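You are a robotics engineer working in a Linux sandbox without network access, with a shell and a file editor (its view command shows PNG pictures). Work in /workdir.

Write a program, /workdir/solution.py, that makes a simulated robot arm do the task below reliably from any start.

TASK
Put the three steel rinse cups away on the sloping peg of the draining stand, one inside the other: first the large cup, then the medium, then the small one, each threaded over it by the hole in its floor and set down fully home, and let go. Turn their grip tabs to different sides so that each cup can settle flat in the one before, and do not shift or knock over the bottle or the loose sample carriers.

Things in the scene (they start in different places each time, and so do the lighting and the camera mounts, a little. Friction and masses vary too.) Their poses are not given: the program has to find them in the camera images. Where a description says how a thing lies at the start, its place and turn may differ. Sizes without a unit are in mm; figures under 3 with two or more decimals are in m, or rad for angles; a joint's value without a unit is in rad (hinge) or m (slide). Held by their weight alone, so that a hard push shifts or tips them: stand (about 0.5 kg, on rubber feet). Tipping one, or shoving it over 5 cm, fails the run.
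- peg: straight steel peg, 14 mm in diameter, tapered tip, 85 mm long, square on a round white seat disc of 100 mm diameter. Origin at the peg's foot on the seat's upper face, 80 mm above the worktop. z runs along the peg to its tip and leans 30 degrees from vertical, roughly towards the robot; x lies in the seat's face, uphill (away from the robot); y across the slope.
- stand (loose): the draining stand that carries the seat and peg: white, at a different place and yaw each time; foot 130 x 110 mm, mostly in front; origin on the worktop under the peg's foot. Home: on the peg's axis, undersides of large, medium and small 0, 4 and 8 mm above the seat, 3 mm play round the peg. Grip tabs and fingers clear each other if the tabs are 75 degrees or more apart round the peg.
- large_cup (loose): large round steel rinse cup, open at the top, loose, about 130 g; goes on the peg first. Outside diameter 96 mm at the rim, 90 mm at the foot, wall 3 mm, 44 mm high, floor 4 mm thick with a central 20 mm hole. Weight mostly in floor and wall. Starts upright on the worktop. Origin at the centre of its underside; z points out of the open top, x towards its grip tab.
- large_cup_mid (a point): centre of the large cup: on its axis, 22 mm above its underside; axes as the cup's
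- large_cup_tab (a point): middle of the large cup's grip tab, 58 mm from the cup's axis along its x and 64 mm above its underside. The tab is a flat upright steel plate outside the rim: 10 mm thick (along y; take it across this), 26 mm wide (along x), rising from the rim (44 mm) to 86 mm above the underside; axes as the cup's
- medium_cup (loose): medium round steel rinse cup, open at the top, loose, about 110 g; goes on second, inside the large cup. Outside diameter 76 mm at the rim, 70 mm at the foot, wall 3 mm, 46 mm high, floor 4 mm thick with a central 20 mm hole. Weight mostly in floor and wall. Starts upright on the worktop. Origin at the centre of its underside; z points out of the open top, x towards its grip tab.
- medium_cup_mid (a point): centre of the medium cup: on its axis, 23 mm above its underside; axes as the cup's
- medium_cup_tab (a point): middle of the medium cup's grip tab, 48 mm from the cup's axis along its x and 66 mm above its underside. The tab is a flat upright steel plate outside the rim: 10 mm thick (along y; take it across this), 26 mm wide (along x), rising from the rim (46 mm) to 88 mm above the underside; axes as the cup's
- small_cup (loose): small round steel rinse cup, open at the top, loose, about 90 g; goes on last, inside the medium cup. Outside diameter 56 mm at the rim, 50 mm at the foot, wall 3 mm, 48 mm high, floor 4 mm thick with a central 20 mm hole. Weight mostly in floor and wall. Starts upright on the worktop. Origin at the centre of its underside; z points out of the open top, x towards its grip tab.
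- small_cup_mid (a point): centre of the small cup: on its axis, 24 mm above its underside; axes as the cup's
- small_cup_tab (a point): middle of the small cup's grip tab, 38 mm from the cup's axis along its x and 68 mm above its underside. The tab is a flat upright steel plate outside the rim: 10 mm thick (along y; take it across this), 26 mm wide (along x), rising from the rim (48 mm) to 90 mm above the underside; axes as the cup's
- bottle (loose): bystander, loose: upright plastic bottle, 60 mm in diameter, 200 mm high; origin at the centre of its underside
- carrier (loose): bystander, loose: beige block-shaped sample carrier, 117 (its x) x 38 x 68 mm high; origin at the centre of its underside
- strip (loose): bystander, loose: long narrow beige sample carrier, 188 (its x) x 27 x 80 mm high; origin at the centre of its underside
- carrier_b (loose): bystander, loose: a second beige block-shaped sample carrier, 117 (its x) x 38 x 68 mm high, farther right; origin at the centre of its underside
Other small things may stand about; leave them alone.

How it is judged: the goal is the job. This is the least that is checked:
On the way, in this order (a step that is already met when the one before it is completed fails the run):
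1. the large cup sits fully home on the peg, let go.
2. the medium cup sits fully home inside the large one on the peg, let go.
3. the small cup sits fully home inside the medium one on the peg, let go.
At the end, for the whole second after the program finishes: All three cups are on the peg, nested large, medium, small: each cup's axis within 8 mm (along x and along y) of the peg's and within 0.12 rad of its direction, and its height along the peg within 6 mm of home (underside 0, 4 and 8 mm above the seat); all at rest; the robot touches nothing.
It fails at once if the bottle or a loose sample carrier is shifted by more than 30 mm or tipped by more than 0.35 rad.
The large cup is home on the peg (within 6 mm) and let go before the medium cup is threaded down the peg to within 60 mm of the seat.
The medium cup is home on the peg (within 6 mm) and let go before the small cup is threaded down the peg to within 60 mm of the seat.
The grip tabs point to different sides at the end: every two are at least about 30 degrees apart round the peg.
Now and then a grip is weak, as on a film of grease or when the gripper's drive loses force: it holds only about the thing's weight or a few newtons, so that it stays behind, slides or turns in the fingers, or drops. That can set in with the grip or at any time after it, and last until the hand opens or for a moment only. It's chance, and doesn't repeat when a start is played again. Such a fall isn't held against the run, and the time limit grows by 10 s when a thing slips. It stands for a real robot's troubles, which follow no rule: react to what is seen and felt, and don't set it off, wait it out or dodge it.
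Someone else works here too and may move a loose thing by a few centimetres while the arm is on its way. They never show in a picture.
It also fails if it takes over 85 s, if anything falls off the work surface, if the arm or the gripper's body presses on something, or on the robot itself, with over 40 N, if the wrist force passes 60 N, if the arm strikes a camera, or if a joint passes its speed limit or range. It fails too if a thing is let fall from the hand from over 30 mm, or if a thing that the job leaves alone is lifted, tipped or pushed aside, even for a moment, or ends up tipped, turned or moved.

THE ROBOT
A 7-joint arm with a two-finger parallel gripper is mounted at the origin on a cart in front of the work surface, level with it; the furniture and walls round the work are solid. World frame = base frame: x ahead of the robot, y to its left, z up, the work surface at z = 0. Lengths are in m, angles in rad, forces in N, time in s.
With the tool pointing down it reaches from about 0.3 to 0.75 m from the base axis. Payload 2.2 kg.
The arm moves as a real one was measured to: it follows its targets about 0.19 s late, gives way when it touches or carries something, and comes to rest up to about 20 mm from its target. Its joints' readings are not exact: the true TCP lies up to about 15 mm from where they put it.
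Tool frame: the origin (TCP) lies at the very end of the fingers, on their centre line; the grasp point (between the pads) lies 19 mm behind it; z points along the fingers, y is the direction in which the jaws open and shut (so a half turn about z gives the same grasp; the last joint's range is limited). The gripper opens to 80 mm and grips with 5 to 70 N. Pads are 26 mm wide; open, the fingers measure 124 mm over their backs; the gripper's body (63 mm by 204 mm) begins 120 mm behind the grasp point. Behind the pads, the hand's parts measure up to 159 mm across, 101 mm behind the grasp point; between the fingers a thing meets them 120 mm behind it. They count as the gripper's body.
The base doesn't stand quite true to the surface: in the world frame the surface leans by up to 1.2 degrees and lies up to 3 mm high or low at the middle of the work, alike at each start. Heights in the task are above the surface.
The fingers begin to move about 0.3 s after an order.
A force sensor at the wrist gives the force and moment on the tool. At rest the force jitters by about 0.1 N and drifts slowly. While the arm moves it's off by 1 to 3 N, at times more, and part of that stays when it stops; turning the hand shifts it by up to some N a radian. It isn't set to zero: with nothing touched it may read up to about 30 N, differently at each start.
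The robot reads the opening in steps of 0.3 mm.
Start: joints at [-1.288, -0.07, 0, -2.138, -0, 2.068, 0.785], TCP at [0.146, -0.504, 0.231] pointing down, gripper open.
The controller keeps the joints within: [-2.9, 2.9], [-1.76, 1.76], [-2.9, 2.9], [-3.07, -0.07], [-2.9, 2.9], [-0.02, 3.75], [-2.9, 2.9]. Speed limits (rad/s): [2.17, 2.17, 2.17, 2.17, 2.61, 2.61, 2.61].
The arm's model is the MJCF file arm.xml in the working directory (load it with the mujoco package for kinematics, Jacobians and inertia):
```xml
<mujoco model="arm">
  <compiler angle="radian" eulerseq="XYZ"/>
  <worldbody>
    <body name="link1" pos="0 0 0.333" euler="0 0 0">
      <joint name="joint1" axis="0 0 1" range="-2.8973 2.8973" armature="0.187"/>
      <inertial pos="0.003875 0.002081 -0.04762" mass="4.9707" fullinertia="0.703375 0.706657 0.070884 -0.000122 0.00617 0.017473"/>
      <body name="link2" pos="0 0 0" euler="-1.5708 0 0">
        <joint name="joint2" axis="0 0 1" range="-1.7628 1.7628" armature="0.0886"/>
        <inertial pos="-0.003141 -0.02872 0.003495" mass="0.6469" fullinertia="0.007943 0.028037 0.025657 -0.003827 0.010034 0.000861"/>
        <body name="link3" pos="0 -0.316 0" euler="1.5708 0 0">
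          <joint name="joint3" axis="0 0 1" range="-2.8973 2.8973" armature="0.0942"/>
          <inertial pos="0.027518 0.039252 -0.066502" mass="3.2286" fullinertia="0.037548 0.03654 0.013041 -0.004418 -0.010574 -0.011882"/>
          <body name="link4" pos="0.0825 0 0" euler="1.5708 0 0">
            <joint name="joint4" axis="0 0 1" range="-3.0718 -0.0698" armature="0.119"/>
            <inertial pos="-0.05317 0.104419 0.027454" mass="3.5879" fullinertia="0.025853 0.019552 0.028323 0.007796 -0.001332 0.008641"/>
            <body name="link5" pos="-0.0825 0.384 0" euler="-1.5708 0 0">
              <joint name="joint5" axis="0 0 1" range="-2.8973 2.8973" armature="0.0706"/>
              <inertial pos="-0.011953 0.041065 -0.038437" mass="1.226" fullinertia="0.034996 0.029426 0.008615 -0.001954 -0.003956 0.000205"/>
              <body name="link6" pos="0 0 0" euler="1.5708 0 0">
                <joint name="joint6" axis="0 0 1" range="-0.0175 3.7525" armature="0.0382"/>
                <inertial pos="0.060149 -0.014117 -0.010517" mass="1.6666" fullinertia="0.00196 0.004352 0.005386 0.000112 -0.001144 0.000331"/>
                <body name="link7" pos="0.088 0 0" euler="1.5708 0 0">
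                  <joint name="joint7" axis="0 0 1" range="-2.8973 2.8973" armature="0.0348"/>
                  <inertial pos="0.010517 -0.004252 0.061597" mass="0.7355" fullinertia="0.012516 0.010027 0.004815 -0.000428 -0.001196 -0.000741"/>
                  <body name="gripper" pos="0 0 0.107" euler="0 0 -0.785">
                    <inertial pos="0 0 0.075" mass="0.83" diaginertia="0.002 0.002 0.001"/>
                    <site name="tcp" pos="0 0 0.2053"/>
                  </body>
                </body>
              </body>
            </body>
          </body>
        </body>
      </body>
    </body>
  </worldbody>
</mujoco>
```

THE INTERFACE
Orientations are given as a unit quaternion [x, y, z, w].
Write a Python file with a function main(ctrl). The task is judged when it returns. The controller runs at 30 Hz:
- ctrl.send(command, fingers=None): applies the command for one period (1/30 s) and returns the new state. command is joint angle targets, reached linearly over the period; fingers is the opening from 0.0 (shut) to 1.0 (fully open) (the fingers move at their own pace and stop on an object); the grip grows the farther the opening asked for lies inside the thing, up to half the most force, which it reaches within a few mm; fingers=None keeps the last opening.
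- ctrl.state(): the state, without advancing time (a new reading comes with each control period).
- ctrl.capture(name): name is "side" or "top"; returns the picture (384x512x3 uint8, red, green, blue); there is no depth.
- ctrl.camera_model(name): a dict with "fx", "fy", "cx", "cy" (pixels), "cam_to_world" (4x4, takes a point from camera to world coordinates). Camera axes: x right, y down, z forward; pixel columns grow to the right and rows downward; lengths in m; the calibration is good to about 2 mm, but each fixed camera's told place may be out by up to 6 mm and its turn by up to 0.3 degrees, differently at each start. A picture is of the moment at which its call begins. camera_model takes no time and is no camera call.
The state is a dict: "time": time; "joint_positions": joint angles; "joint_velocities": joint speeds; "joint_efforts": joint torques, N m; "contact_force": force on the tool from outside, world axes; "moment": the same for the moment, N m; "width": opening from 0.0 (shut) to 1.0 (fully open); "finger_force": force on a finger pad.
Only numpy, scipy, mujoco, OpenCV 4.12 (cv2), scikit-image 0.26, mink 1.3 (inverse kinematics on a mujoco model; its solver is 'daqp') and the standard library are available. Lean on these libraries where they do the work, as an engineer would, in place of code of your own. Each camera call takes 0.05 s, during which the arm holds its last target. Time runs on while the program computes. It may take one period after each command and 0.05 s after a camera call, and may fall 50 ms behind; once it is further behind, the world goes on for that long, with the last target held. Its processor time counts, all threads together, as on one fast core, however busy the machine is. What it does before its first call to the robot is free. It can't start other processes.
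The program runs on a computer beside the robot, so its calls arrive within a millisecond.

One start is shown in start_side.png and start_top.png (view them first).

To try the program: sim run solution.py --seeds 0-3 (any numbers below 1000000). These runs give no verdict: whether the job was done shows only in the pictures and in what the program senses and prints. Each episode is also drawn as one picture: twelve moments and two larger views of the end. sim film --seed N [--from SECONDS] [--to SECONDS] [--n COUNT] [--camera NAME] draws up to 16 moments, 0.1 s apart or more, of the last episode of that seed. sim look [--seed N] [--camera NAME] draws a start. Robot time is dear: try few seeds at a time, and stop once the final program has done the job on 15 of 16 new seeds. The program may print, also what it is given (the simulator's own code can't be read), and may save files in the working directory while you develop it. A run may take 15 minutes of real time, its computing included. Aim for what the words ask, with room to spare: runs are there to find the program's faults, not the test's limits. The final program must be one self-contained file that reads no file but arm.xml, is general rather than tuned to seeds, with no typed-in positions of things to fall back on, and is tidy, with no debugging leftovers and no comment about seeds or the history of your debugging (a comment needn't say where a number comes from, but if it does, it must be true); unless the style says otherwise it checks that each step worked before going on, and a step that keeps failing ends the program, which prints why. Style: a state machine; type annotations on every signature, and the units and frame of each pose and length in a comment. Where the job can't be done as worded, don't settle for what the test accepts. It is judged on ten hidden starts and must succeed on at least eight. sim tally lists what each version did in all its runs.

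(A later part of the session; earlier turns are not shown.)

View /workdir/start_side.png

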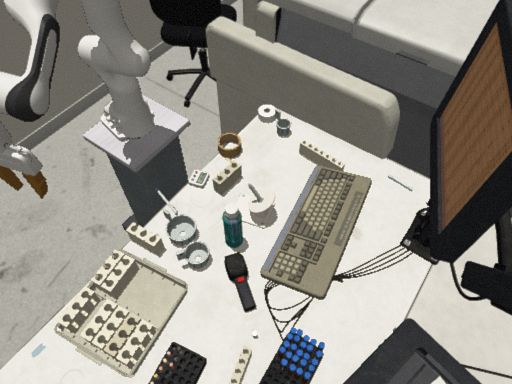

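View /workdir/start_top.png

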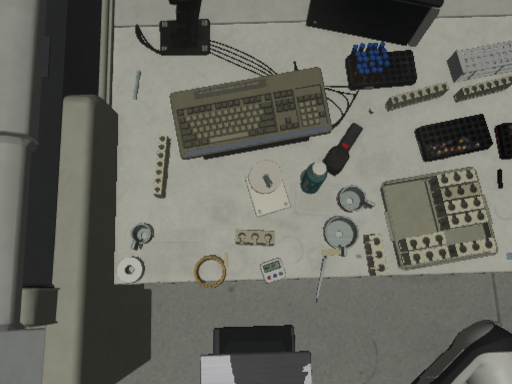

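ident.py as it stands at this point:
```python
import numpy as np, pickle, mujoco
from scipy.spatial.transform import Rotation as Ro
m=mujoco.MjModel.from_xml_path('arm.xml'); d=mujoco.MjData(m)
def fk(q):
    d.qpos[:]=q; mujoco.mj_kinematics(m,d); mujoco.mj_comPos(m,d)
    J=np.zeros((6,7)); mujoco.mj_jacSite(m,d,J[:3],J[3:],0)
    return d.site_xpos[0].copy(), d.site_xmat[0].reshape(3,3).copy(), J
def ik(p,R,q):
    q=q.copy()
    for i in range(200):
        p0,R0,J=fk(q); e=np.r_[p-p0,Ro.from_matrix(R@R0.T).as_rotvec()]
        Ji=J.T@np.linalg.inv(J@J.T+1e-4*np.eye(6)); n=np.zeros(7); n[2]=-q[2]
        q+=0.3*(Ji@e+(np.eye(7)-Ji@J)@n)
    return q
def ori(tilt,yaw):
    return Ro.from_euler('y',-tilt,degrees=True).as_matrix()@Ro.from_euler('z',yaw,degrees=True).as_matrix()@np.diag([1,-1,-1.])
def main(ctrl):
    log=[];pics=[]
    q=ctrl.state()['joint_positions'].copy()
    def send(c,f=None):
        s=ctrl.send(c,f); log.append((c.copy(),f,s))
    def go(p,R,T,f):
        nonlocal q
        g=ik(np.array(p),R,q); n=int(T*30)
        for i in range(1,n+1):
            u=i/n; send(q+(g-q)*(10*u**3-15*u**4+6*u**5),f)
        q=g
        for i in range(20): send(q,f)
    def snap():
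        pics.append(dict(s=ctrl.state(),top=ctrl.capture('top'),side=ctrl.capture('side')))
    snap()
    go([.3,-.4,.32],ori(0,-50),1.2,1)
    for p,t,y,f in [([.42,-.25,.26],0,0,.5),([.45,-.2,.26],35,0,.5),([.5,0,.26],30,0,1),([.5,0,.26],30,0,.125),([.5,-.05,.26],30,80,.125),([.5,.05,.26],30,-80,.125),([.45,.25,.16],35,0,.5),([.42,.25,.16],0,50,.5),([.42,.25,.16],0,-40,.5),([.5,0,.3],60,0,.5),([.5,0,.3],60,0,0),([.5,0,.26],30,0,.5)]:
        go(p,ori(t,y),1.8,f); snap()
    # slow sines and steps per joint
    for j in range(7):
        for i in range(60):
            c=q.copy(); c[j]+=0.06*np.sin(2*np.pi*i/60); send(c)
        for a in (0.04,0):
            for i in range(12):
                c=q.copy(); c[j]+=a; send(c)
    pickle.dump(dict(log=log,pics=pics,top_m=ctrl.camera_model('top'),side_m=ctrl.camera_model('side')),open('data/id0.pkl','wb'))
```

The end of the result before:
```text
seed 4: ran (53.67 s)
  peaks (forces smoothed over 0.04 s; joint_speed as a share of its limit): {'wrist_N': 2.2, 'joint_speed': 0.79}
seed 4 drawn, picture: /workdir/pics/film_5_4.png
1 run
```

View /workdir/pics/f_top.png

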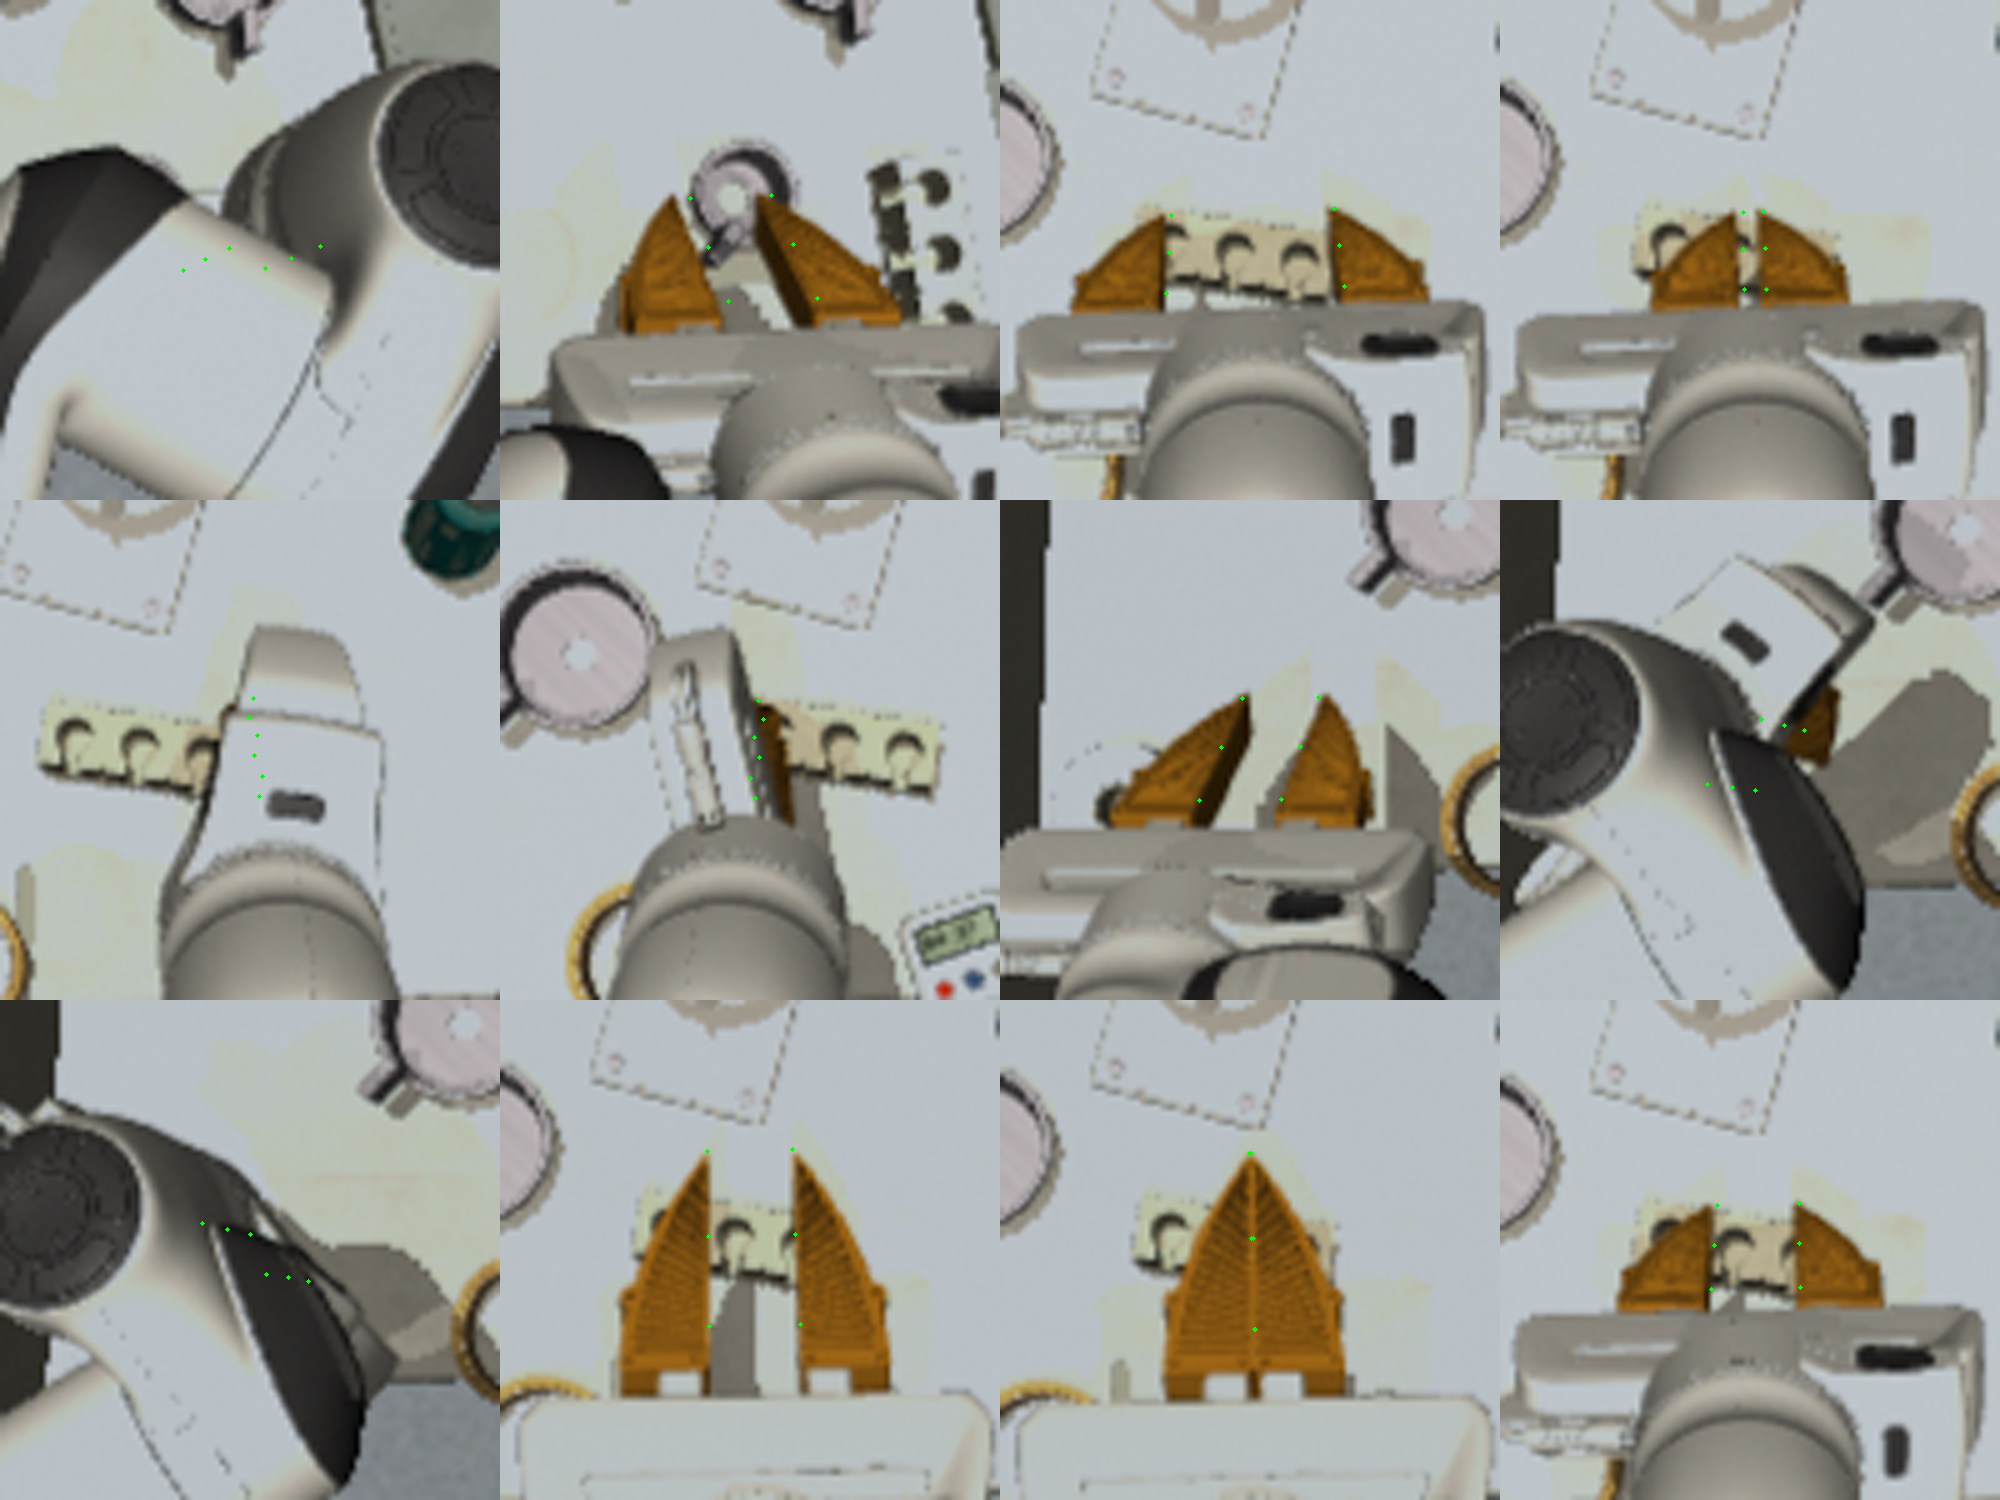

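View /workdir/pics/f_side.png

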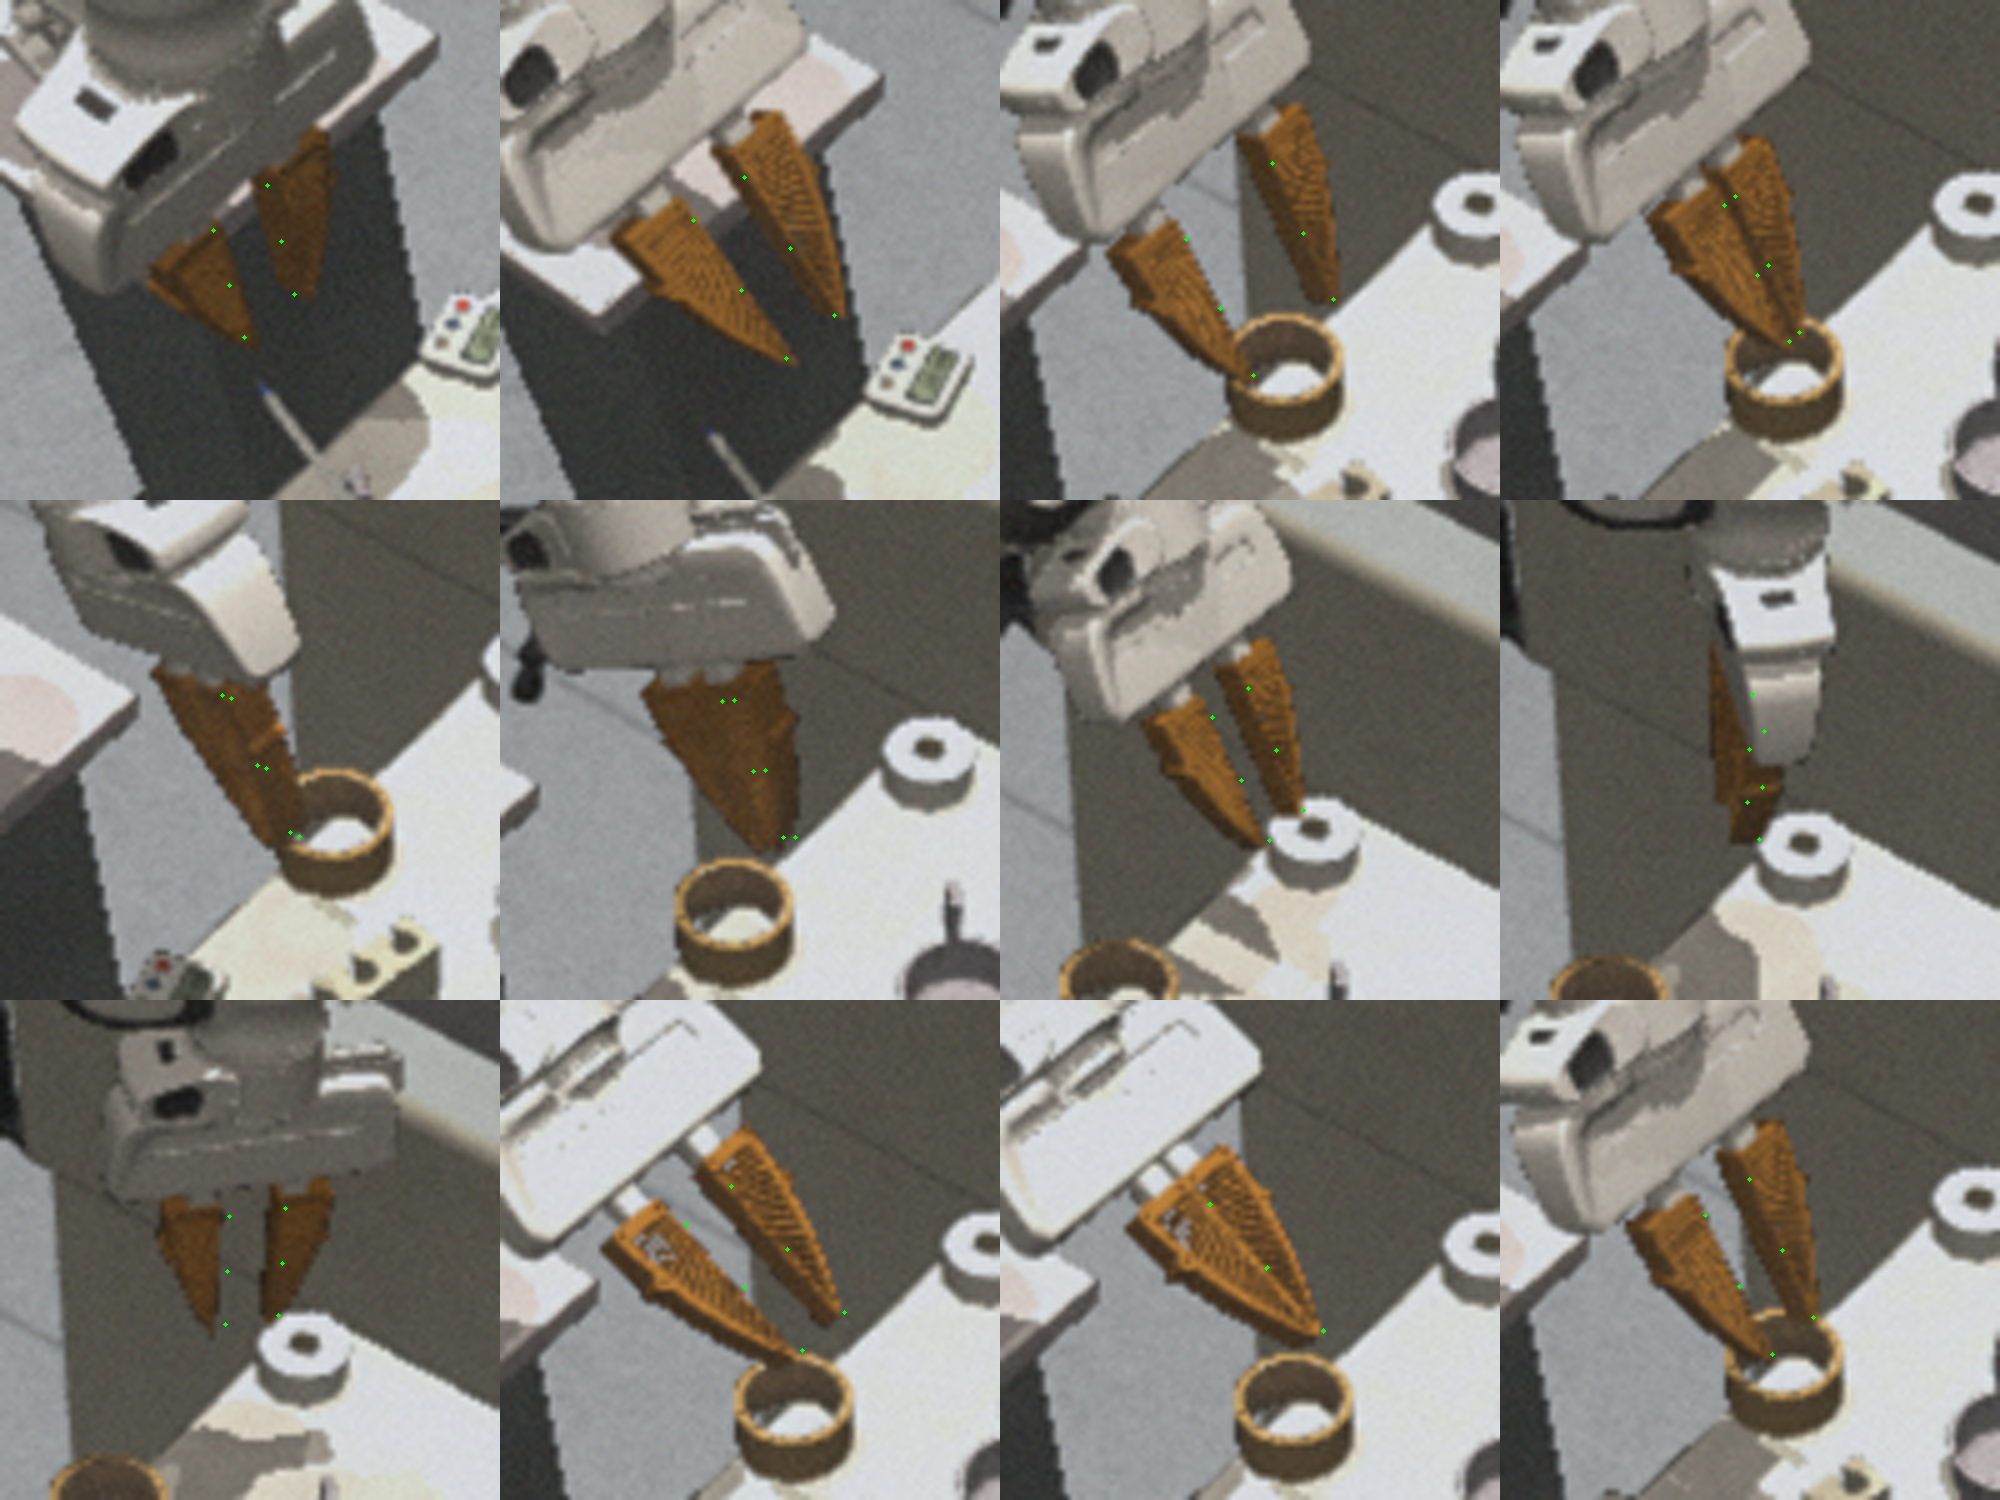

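```bash
cd /workdir; python -c "import matplotlib; print(matplotlib.__version__)"; cat > an.py <<'E'
import pickle,numpy as np,mujoco,cv2
from ident import fk,m,d
np.set_printoptions(precision=3,suppress=True,linewidth=170)
D=pickle.load(open('data/id0.pkl','rb'));L=D['log']
c=np.array([l[0] for l in L]);g=lambda k:np.array([l[2][k] for l in L])
q,v,tau,t,F=g('joint_positions'),g('joint_velocities'),g('joint_efforts'),g('time'),g('contact_force')
def plot(rows,fn,W=1800,H=200):
    ims=[]
    for r in rows:
        im=np.full((H,W,3),255,np.uint8);lo=min(x.min() for x in r);hi=max(x.max() for x in r)+1e-9
        y0=int(H-5-(0-lo)/(hi-lo)*(H-10));cv2.line(im,(0,y0),(W,y0),(200,200,200))
        for x,col in zip(r,[(0,0,255),(0,150,0),(255,0,0),(0,0,0),(200,0,200)]):
            cv2.polylines(im,[np.c_[np.linspace(0,W-1,len(x)),H-5-(x-lo)/(hi-lo)*(H-10)].astype(np.int32)],False,col)
        cv2.putText(im,f'{lo:.4f}..{hi:.4f}',(5,15),0,.5,(0,0,0));cv2.line(im,(0,H-1),(W,H-1),(0,0,0));ims.append(im)
    cv2.imwrite(fn,np.vstack(ims))
if __name__=='__main__':
  n=len(L)-7*84
  plot([[c[n+84*j:n+84*j+100,j]-c[n-1,j],q[n+84*j:n+84*j+100,j]-c[n-1,j]] for j in range(7)]+[[*(F-F[0]).T]],'pics/p.png',1400,170)
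  for P in D['pics']:
    i=np.searchsorted(t,P['s']['time']-1e-6); print(c[i]-q[i], (fk(c[i])[0]-fk(q[i])[0])*1e3,F[i]-F[0],g('moment')[i],g('width')[i])
  print('noise',q[n-8:n].std(0)*1e3,v[n-8:n].std(0),tau[n-8:n].std(0))
E
python an.py
```

View /workdir/pics/p.png

```text
[ 0. -0.  0.  0.  0. -0. -0.] [0.05  0.023 0.006] [0. 0. 0.] [-0.068  0.352  0.111] 1.0001490683229814
[ 0.005 -0.009 -0.006 -0.008 -0.     0.019 -0.015] [ 2.776 -2.022  2.514] [ 3.591 -1.322  0.034] [-0.099  0.259 -0.037] 0.5000745341614907
[ 0.014 -0.021 -0.006 -0.012  0.028  0.023 -0.021] [2.839 0.992 8.24 ] [ 2.593 -1.332  0.2  ] [-0.094  1.496 -0.069] 0.5000745341614907
[ 0.009 -0.004 -0.006 -0.005 -0.022  0.028  0.027] [4.742 0.884 5.419] [ 2.562 -1.364  0.298] [-0.065  1.334 -0.081] 1.0001490683229814
[ 0.009 -0.004 -0.006 -0.005 -0.022  0.028  0.027] [4.732 0.881 5.401] [ 2.651 -1.289  0.41 ] [-0.065  1.328 -0.077] 0.12501863354037268
[-0.005  0.006 -0.001  0.007  0.024  0.021 -0.031] [ 6.775 -3.404  5.644] [4.607 2.366 1.221] [-0.05   1.213 -0.062] 0.12501863354037268
[ 0.005  0.005 -0.001  0.007 -0.016  0.021  0.025] [6.935 2.948 6.534] [-0.777  0.115 -1.421] [-0.018  1.358  0.109] 0.12501863354037268
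[ 0.001  0.008 -0.001  0.016 -0.017  0.017 -0.004] [5.287 8.656 5.517] [ 2.289 -1.092  0.544] [ 0.034  1.514 -0.096] 0.5000745341614907
[-0.002  0.008  0.     0.025  0.024 -0.03  -0.026] [-0.044  3.691  4.562] [5.584 0.693 0.186] [-0.006  0.289 -0.093] 0.5000745341614907
[-0.002  0.008  0.     0.025  0.019 -0.027  0.003] [1.335 3.346 4.903] [ 1.563 -1.143  0.035] [0.01  0.327 0.035] 0.5000745341614907
[-0.021 -0.019  0.014 -0.036 -0.016  0.026 -0.   ] [-9.875  0.083 -5.231] [ 1.577 -1.086  0.125] [-0.012  2.1   -0.117] 0.5000745341614907
[ 0.018 -0.019 -0.008 -0.039  0.029  0.022 -0.025] [-10.633   0.554  -6.629] [ 1.476 -1.014 -0.244] [-0.004  2.118 -0.116] 0.007354037267080745
[ 0.017  0.005 -0.016  0.024  0.026 -0.024 -0.027] [3.482 3.462 6.041] [ 2.49  -1.114 -0.057] [-0.004  1.385 -0.087] 0.5000745341614907
noise [0.01  0.006 0.01  0.009 0.009 0.007 0.013] [0.001 0.    0.    0.    0.001 0.001 0.   ] [0.077 0.071 0.039 0.069 0.033 0.066 0.035]
Traceback (most recent call last):
  File "<string>", line 1, in <module>
    import matplotlib; print(matplotlib.__version__)
    ^^^^^^^^^^^^^^^^^
ModuleNotFoundError: No module named 'matplotlib'
```

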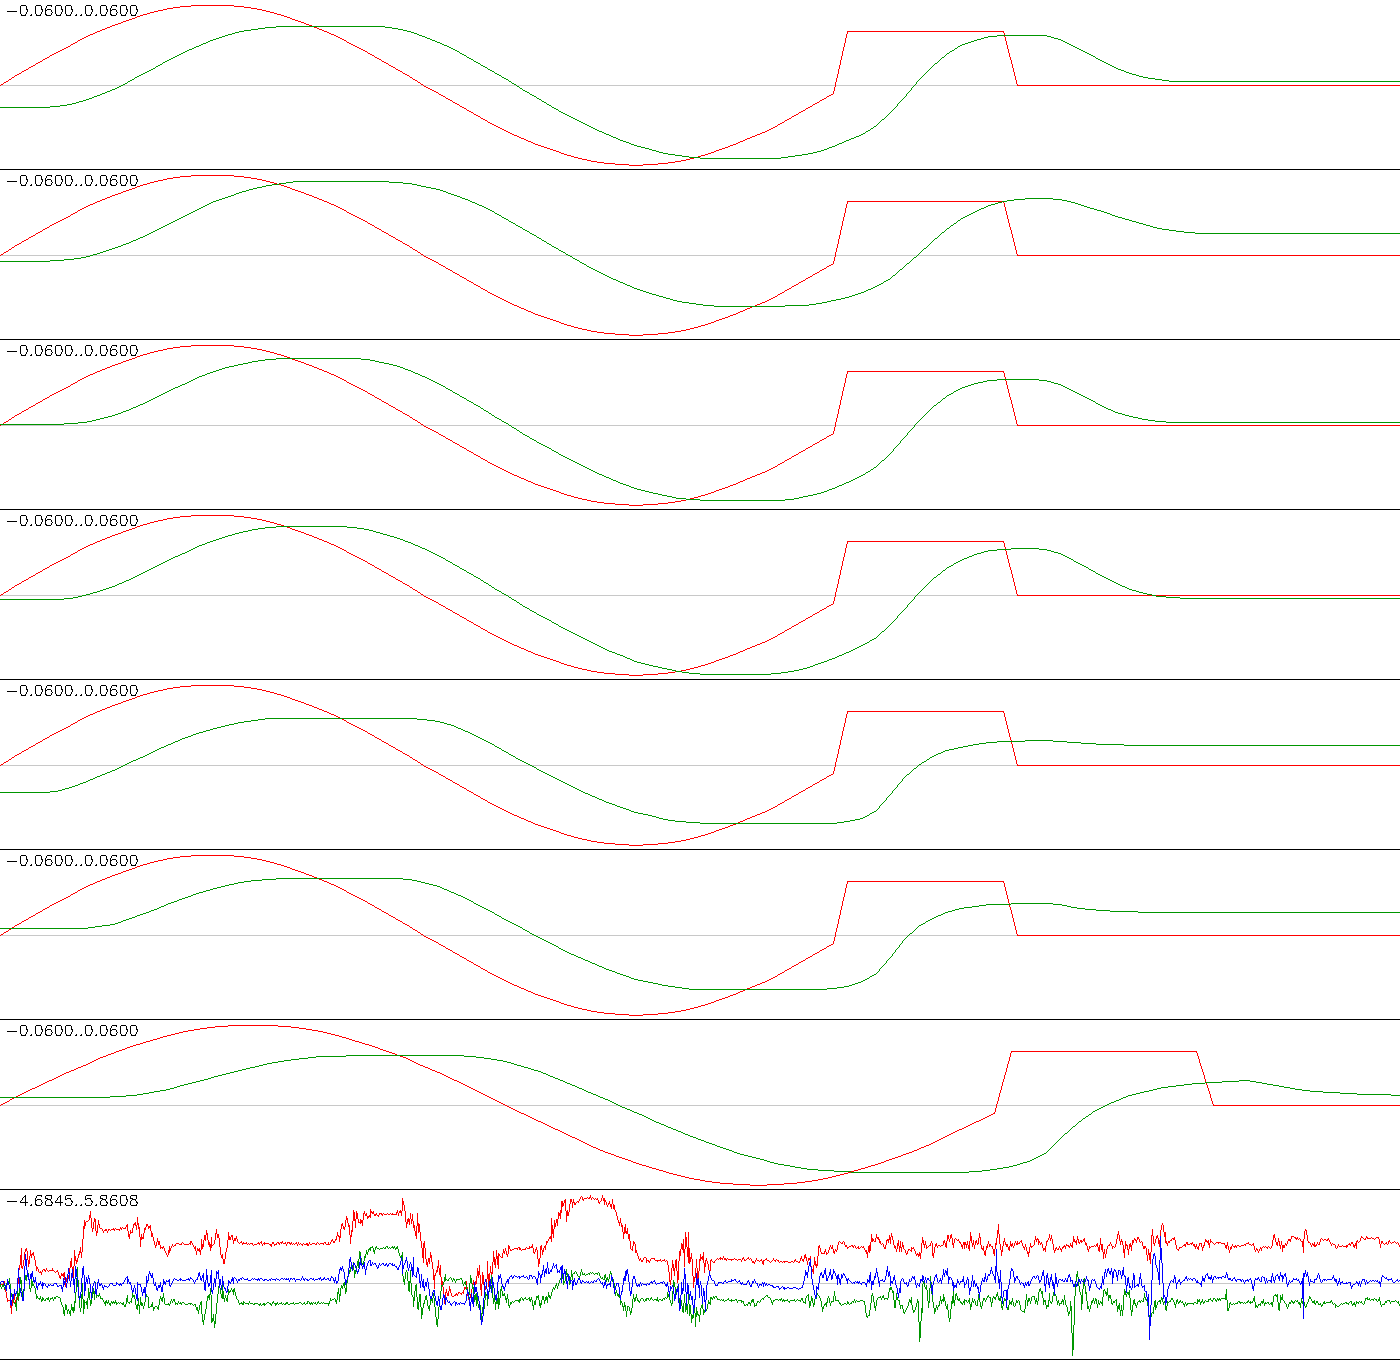

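```bash
cd /workdir; cat > fit.py <<'E'
from an import *
from scipy.optimize import least_squares
N=len(q)
Js=np.array([fk(x)[2] for x in q]);Ms=[];G=[];Cc=[]
for x,w in zip(q,v):
    d.qpos[:]=x;d.qvel[:]=0;mujoco.mj_forward(m,d);G.append(d.qfrc_bias.copy());M=np.zeros((7,7));
    for k in range(7):
        e=np.zeros(7);e[k]=1;o=np.zeros(7);mujoco.mj_mulM(m,d,o,e);M[k]=o
    Ms.append(M);d.qvel[:]=w;mujoco.mj_forward(m,d);Cc.append(d.qfrc_bias-G[-1])
Ms,G,Cc=map(np.array,(Ms,G,Cc))
vv=np.gradient(q,t,axis=0);a=np.gradient(vv,t,axis=0)
print('v vs dq',[np.std(v[2:-2]-np.array([np.interp(t-s,t,vv[:,j]) for j in range(7)]).T[2:-2]).round(4) for s in(0,.01,.02,.03)])
Ma=np.einsum('nij,nj->ni',Ms,a)
def ctl(p):
    cd=np.array([np.interp(t-p[0],t,c[:,j]) for j in range(7)]).T;e=cd-q
    Kx=np.repeat(p[15:17],3);Dx=np.repeat(p[17:19],3)
    return p[1:8]*e-p[8:15]*vv+np.einsum('nki,nk->ni',Js,Kx*np.einsum('nkj,nj->nk',Js,e)-Dx*np.einsum('nkj,nj->nk',Js,vv))
p0=np.r_[.05,40,30,50,25,35,25,10,4,6,5,5,3,2,1,400,15,37,2]
r=least_squares(lambda p:(ctl(p)+G+p[19:26]-tau).ravel(),np.r_[p0,np.zeros(7)],loss='soft_l1',f_scale=.1);print(r.x,r.fun.reshape(-1,7).std(0))
mv=np.abs(vv)>.01
def res(p): return ((ctl(p)-Ma-Cc-p[19:26]*np.sign(vv)-p[26:33])*mv).ravel()
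r2=least_squares(res,np.r_[p0,np.ones(7)*.5,np.zeros(7)],loss='soft_l1',f_scale=.1);print(r2.x,r2.fun.reshape(-1,7).std(0))
u=ctl(r2.x)-Ma-Cc
plot([[u[:,j],(tau-G-Ma-Cc)[:,j],np.sign(vv[:,j])*mv[:,j]*r2.x[19+j]+r2.x[26+j]] for j in range(7)],'pics/p.png',1900,200)
E
python fit.py
```

View /workdir/pics/p.png

```text
v vs dq [np.float64(0.0017), np.float64(0.0059), np.float64(0.0111), np.float64(0.0164)]
[  0.064  49.481  50.199  62.876  26.872  40.445  28.996   0.852   6.417   9.548   5.671   3.754   4.376   3.104  -0.09  130.975  -0.303  10.453  -0.007  -0.157  -0.992
  -0.116   0.38   -0.039   0.155  -0.164] [0.314 0.3   0.347 0.593 0.143 0.28  0.228]
[-0.012 28.504 21.726 32.89  12.536  8.052  3.945  0.211  5.322  5.873  6.207  2.505  1.413  0.592  0.032 84.121 -0.079 13.069  0.011  0.449  0.316  0.238  0.368  0.182
  0.139  0.004  0.07  -0.47   0.122  0.403  0.035  0.116  0.004] [0.187 0.173 0.107 0.205 0.045 0.068 0.04 ]
```

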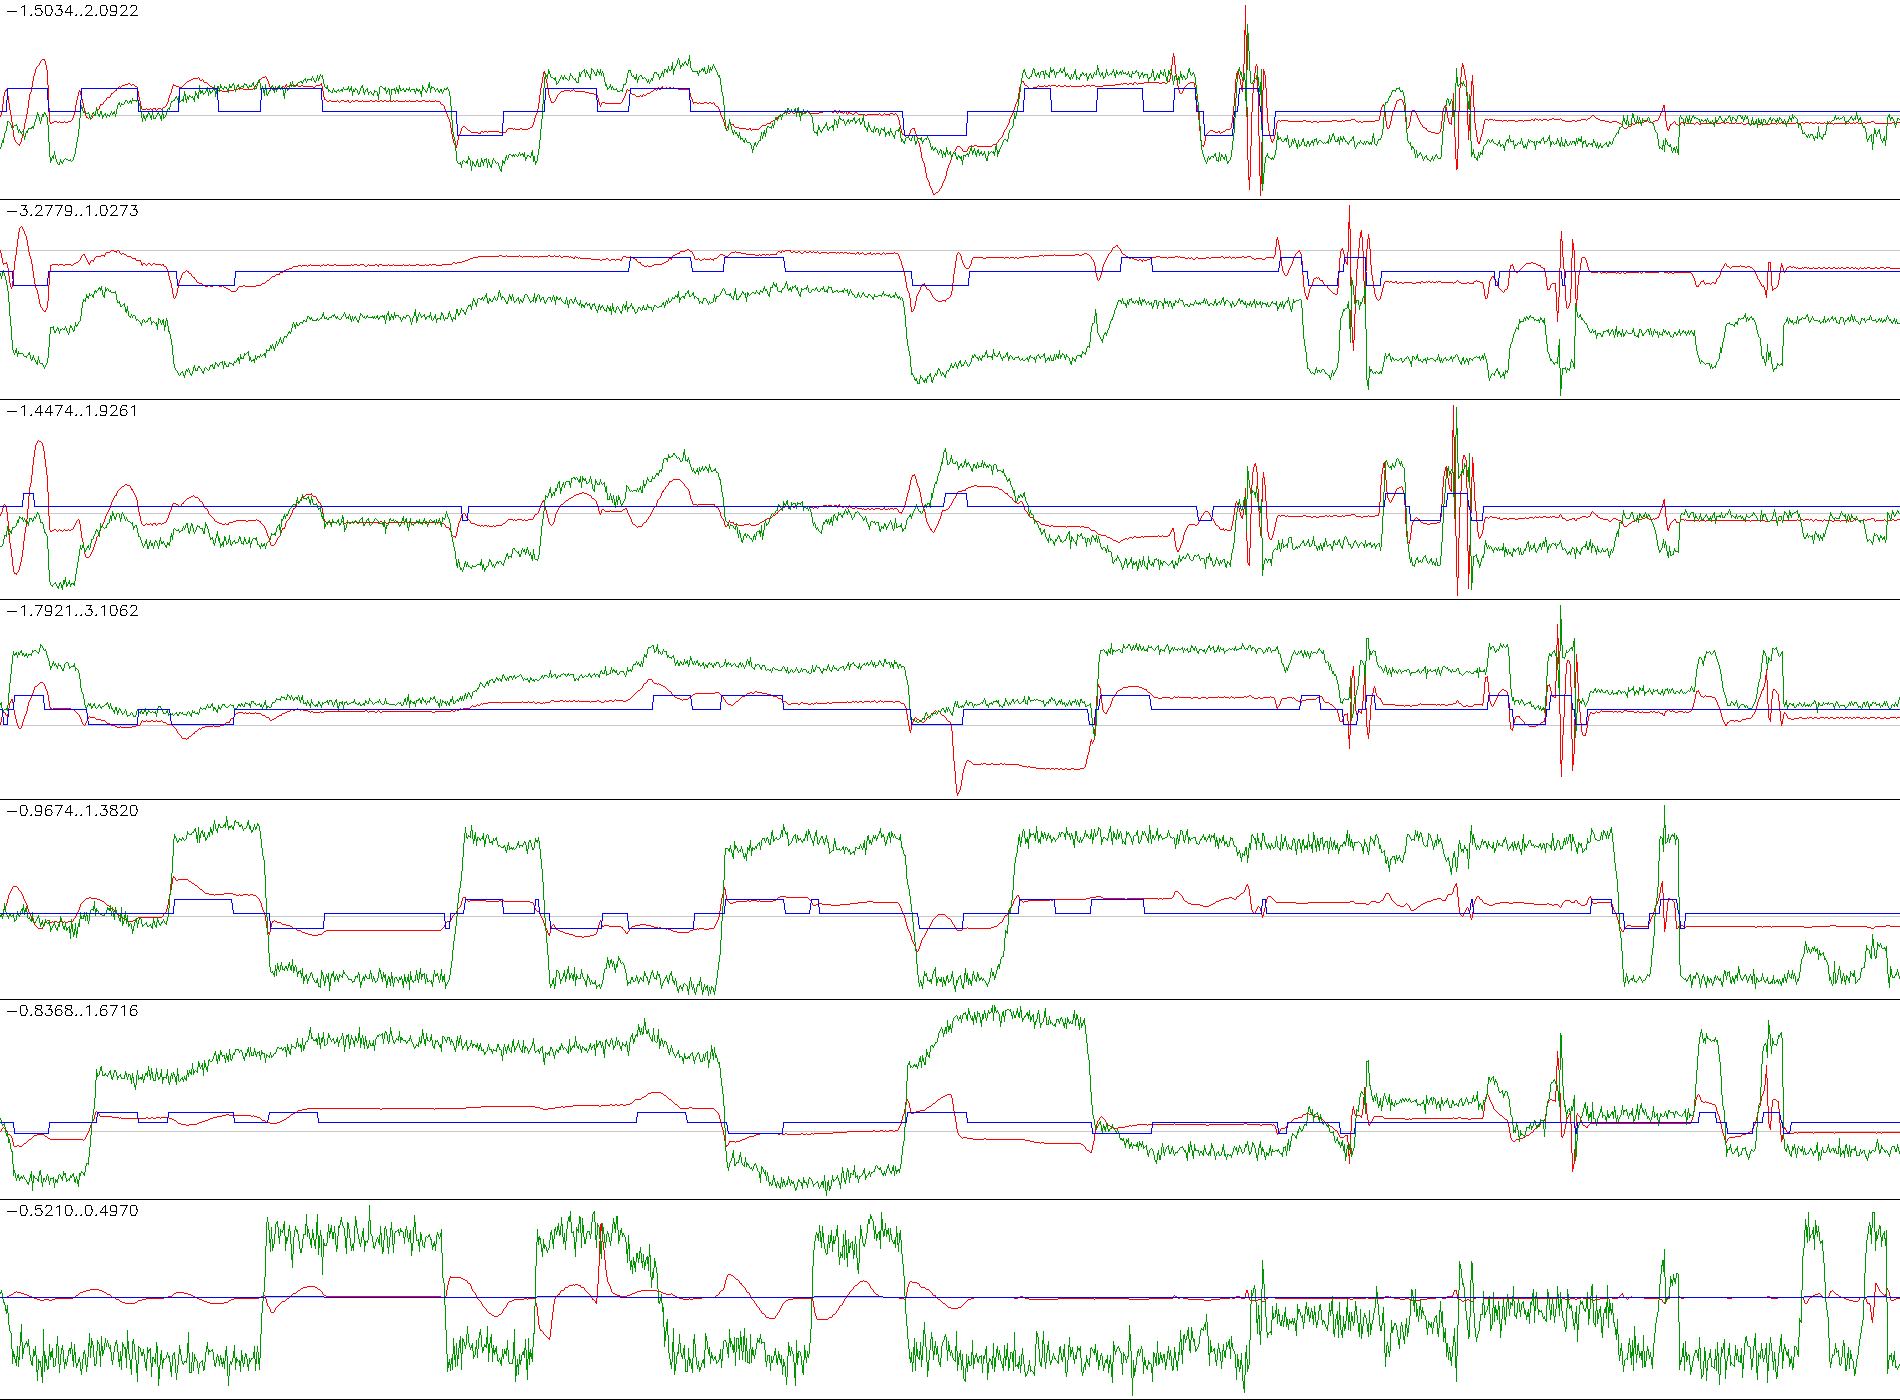

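```bash
cd /workdir; cat >> fit.py <<'E'
print('----')
print(c.min(0),c.max(0))
ok=(c[:,3]>-2.95)&(np.abs(c[:,6])<2.8); ok&=np.roll(ok,8)
def payload(p): return np.einsum('ni,->ni',Js[:,2],p)*9.81
def r1(p): return ((ctl(p)+G+p[19:26]+payload(p[26])-tau)[ok]).ravel()
r=least_squares(r1,np.r_[p0,np.zeros(8)],loss='soft_l1',f_scale=.1);print(r.x,r.fun.reshape(-1,7).std(0))
y=tau-G-Ma-Cc
for j in range(7):
    k=ok&mv[:,j];A=np.c_[np.sign(vv[:,j]),vv[:,j],np.ones(N),a[:,j],Js[:,2,j]*9.81+1e-9][k]
    x=np.linalg.lstsq(A,y[k,j],rcond=1e-4)[0];print(j,x,np.std(A@x-y[k,j]))
u=ctl(r.x)+r.x[19:26]+payload(r.x[26])
plot([[np.clip(u[:,j],-4,4),np.clip((tau-G)[:,j],-4,4)] for j in range(7)],'pics/p.png',1900,200)
E
python fit.py | sed -n '/----/,$p'
```

View /workdir/pics/p.png

```text
----
[-1.288 -0.598 -0.06  -3.101 -1.127  1.85  -0.835] [ 0.54  -0.07   0.06  -2.044  0.635  3.561  2.405]
[  0.069  52.15   46.924  61.143  36.479  40.608  26.794   0.747   6.336   8.439   5.597   6.115   4.178   2.54   -0.123 190.425  -0.342  17.021  -0.011  -0.182  -0.698
  -0.172  -0.057  -0.023  -0.006  -0.141   0.02 ] [0.284 0.157 0.329 0.232 0.142 0.101 0.231]
0 [ 0.754 -0.594 -0.128 -0.07  -0.   ] 0.3036960470710768
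1 [ 0.775  0.072 -2.289  0.007 -0.079] 0.1760399123649426
2 [ 0.618  1.272 -0.133  0.126 -1.471] 0.2933562655444371
3 [ 0.654  0.13  -0.057  0.05   0.227] 0.16881790172692462
4 [ 0.887 -0.077  0.102 -0.011  0.279] 0.06699947335741083
5 [ 0.732 -0.097 -0.115 -0.014  0.269] 0.10258317343471313
6 [ 0.333 -0.023  0.015 -0.001  0.   ] 0.06454006164798212
```

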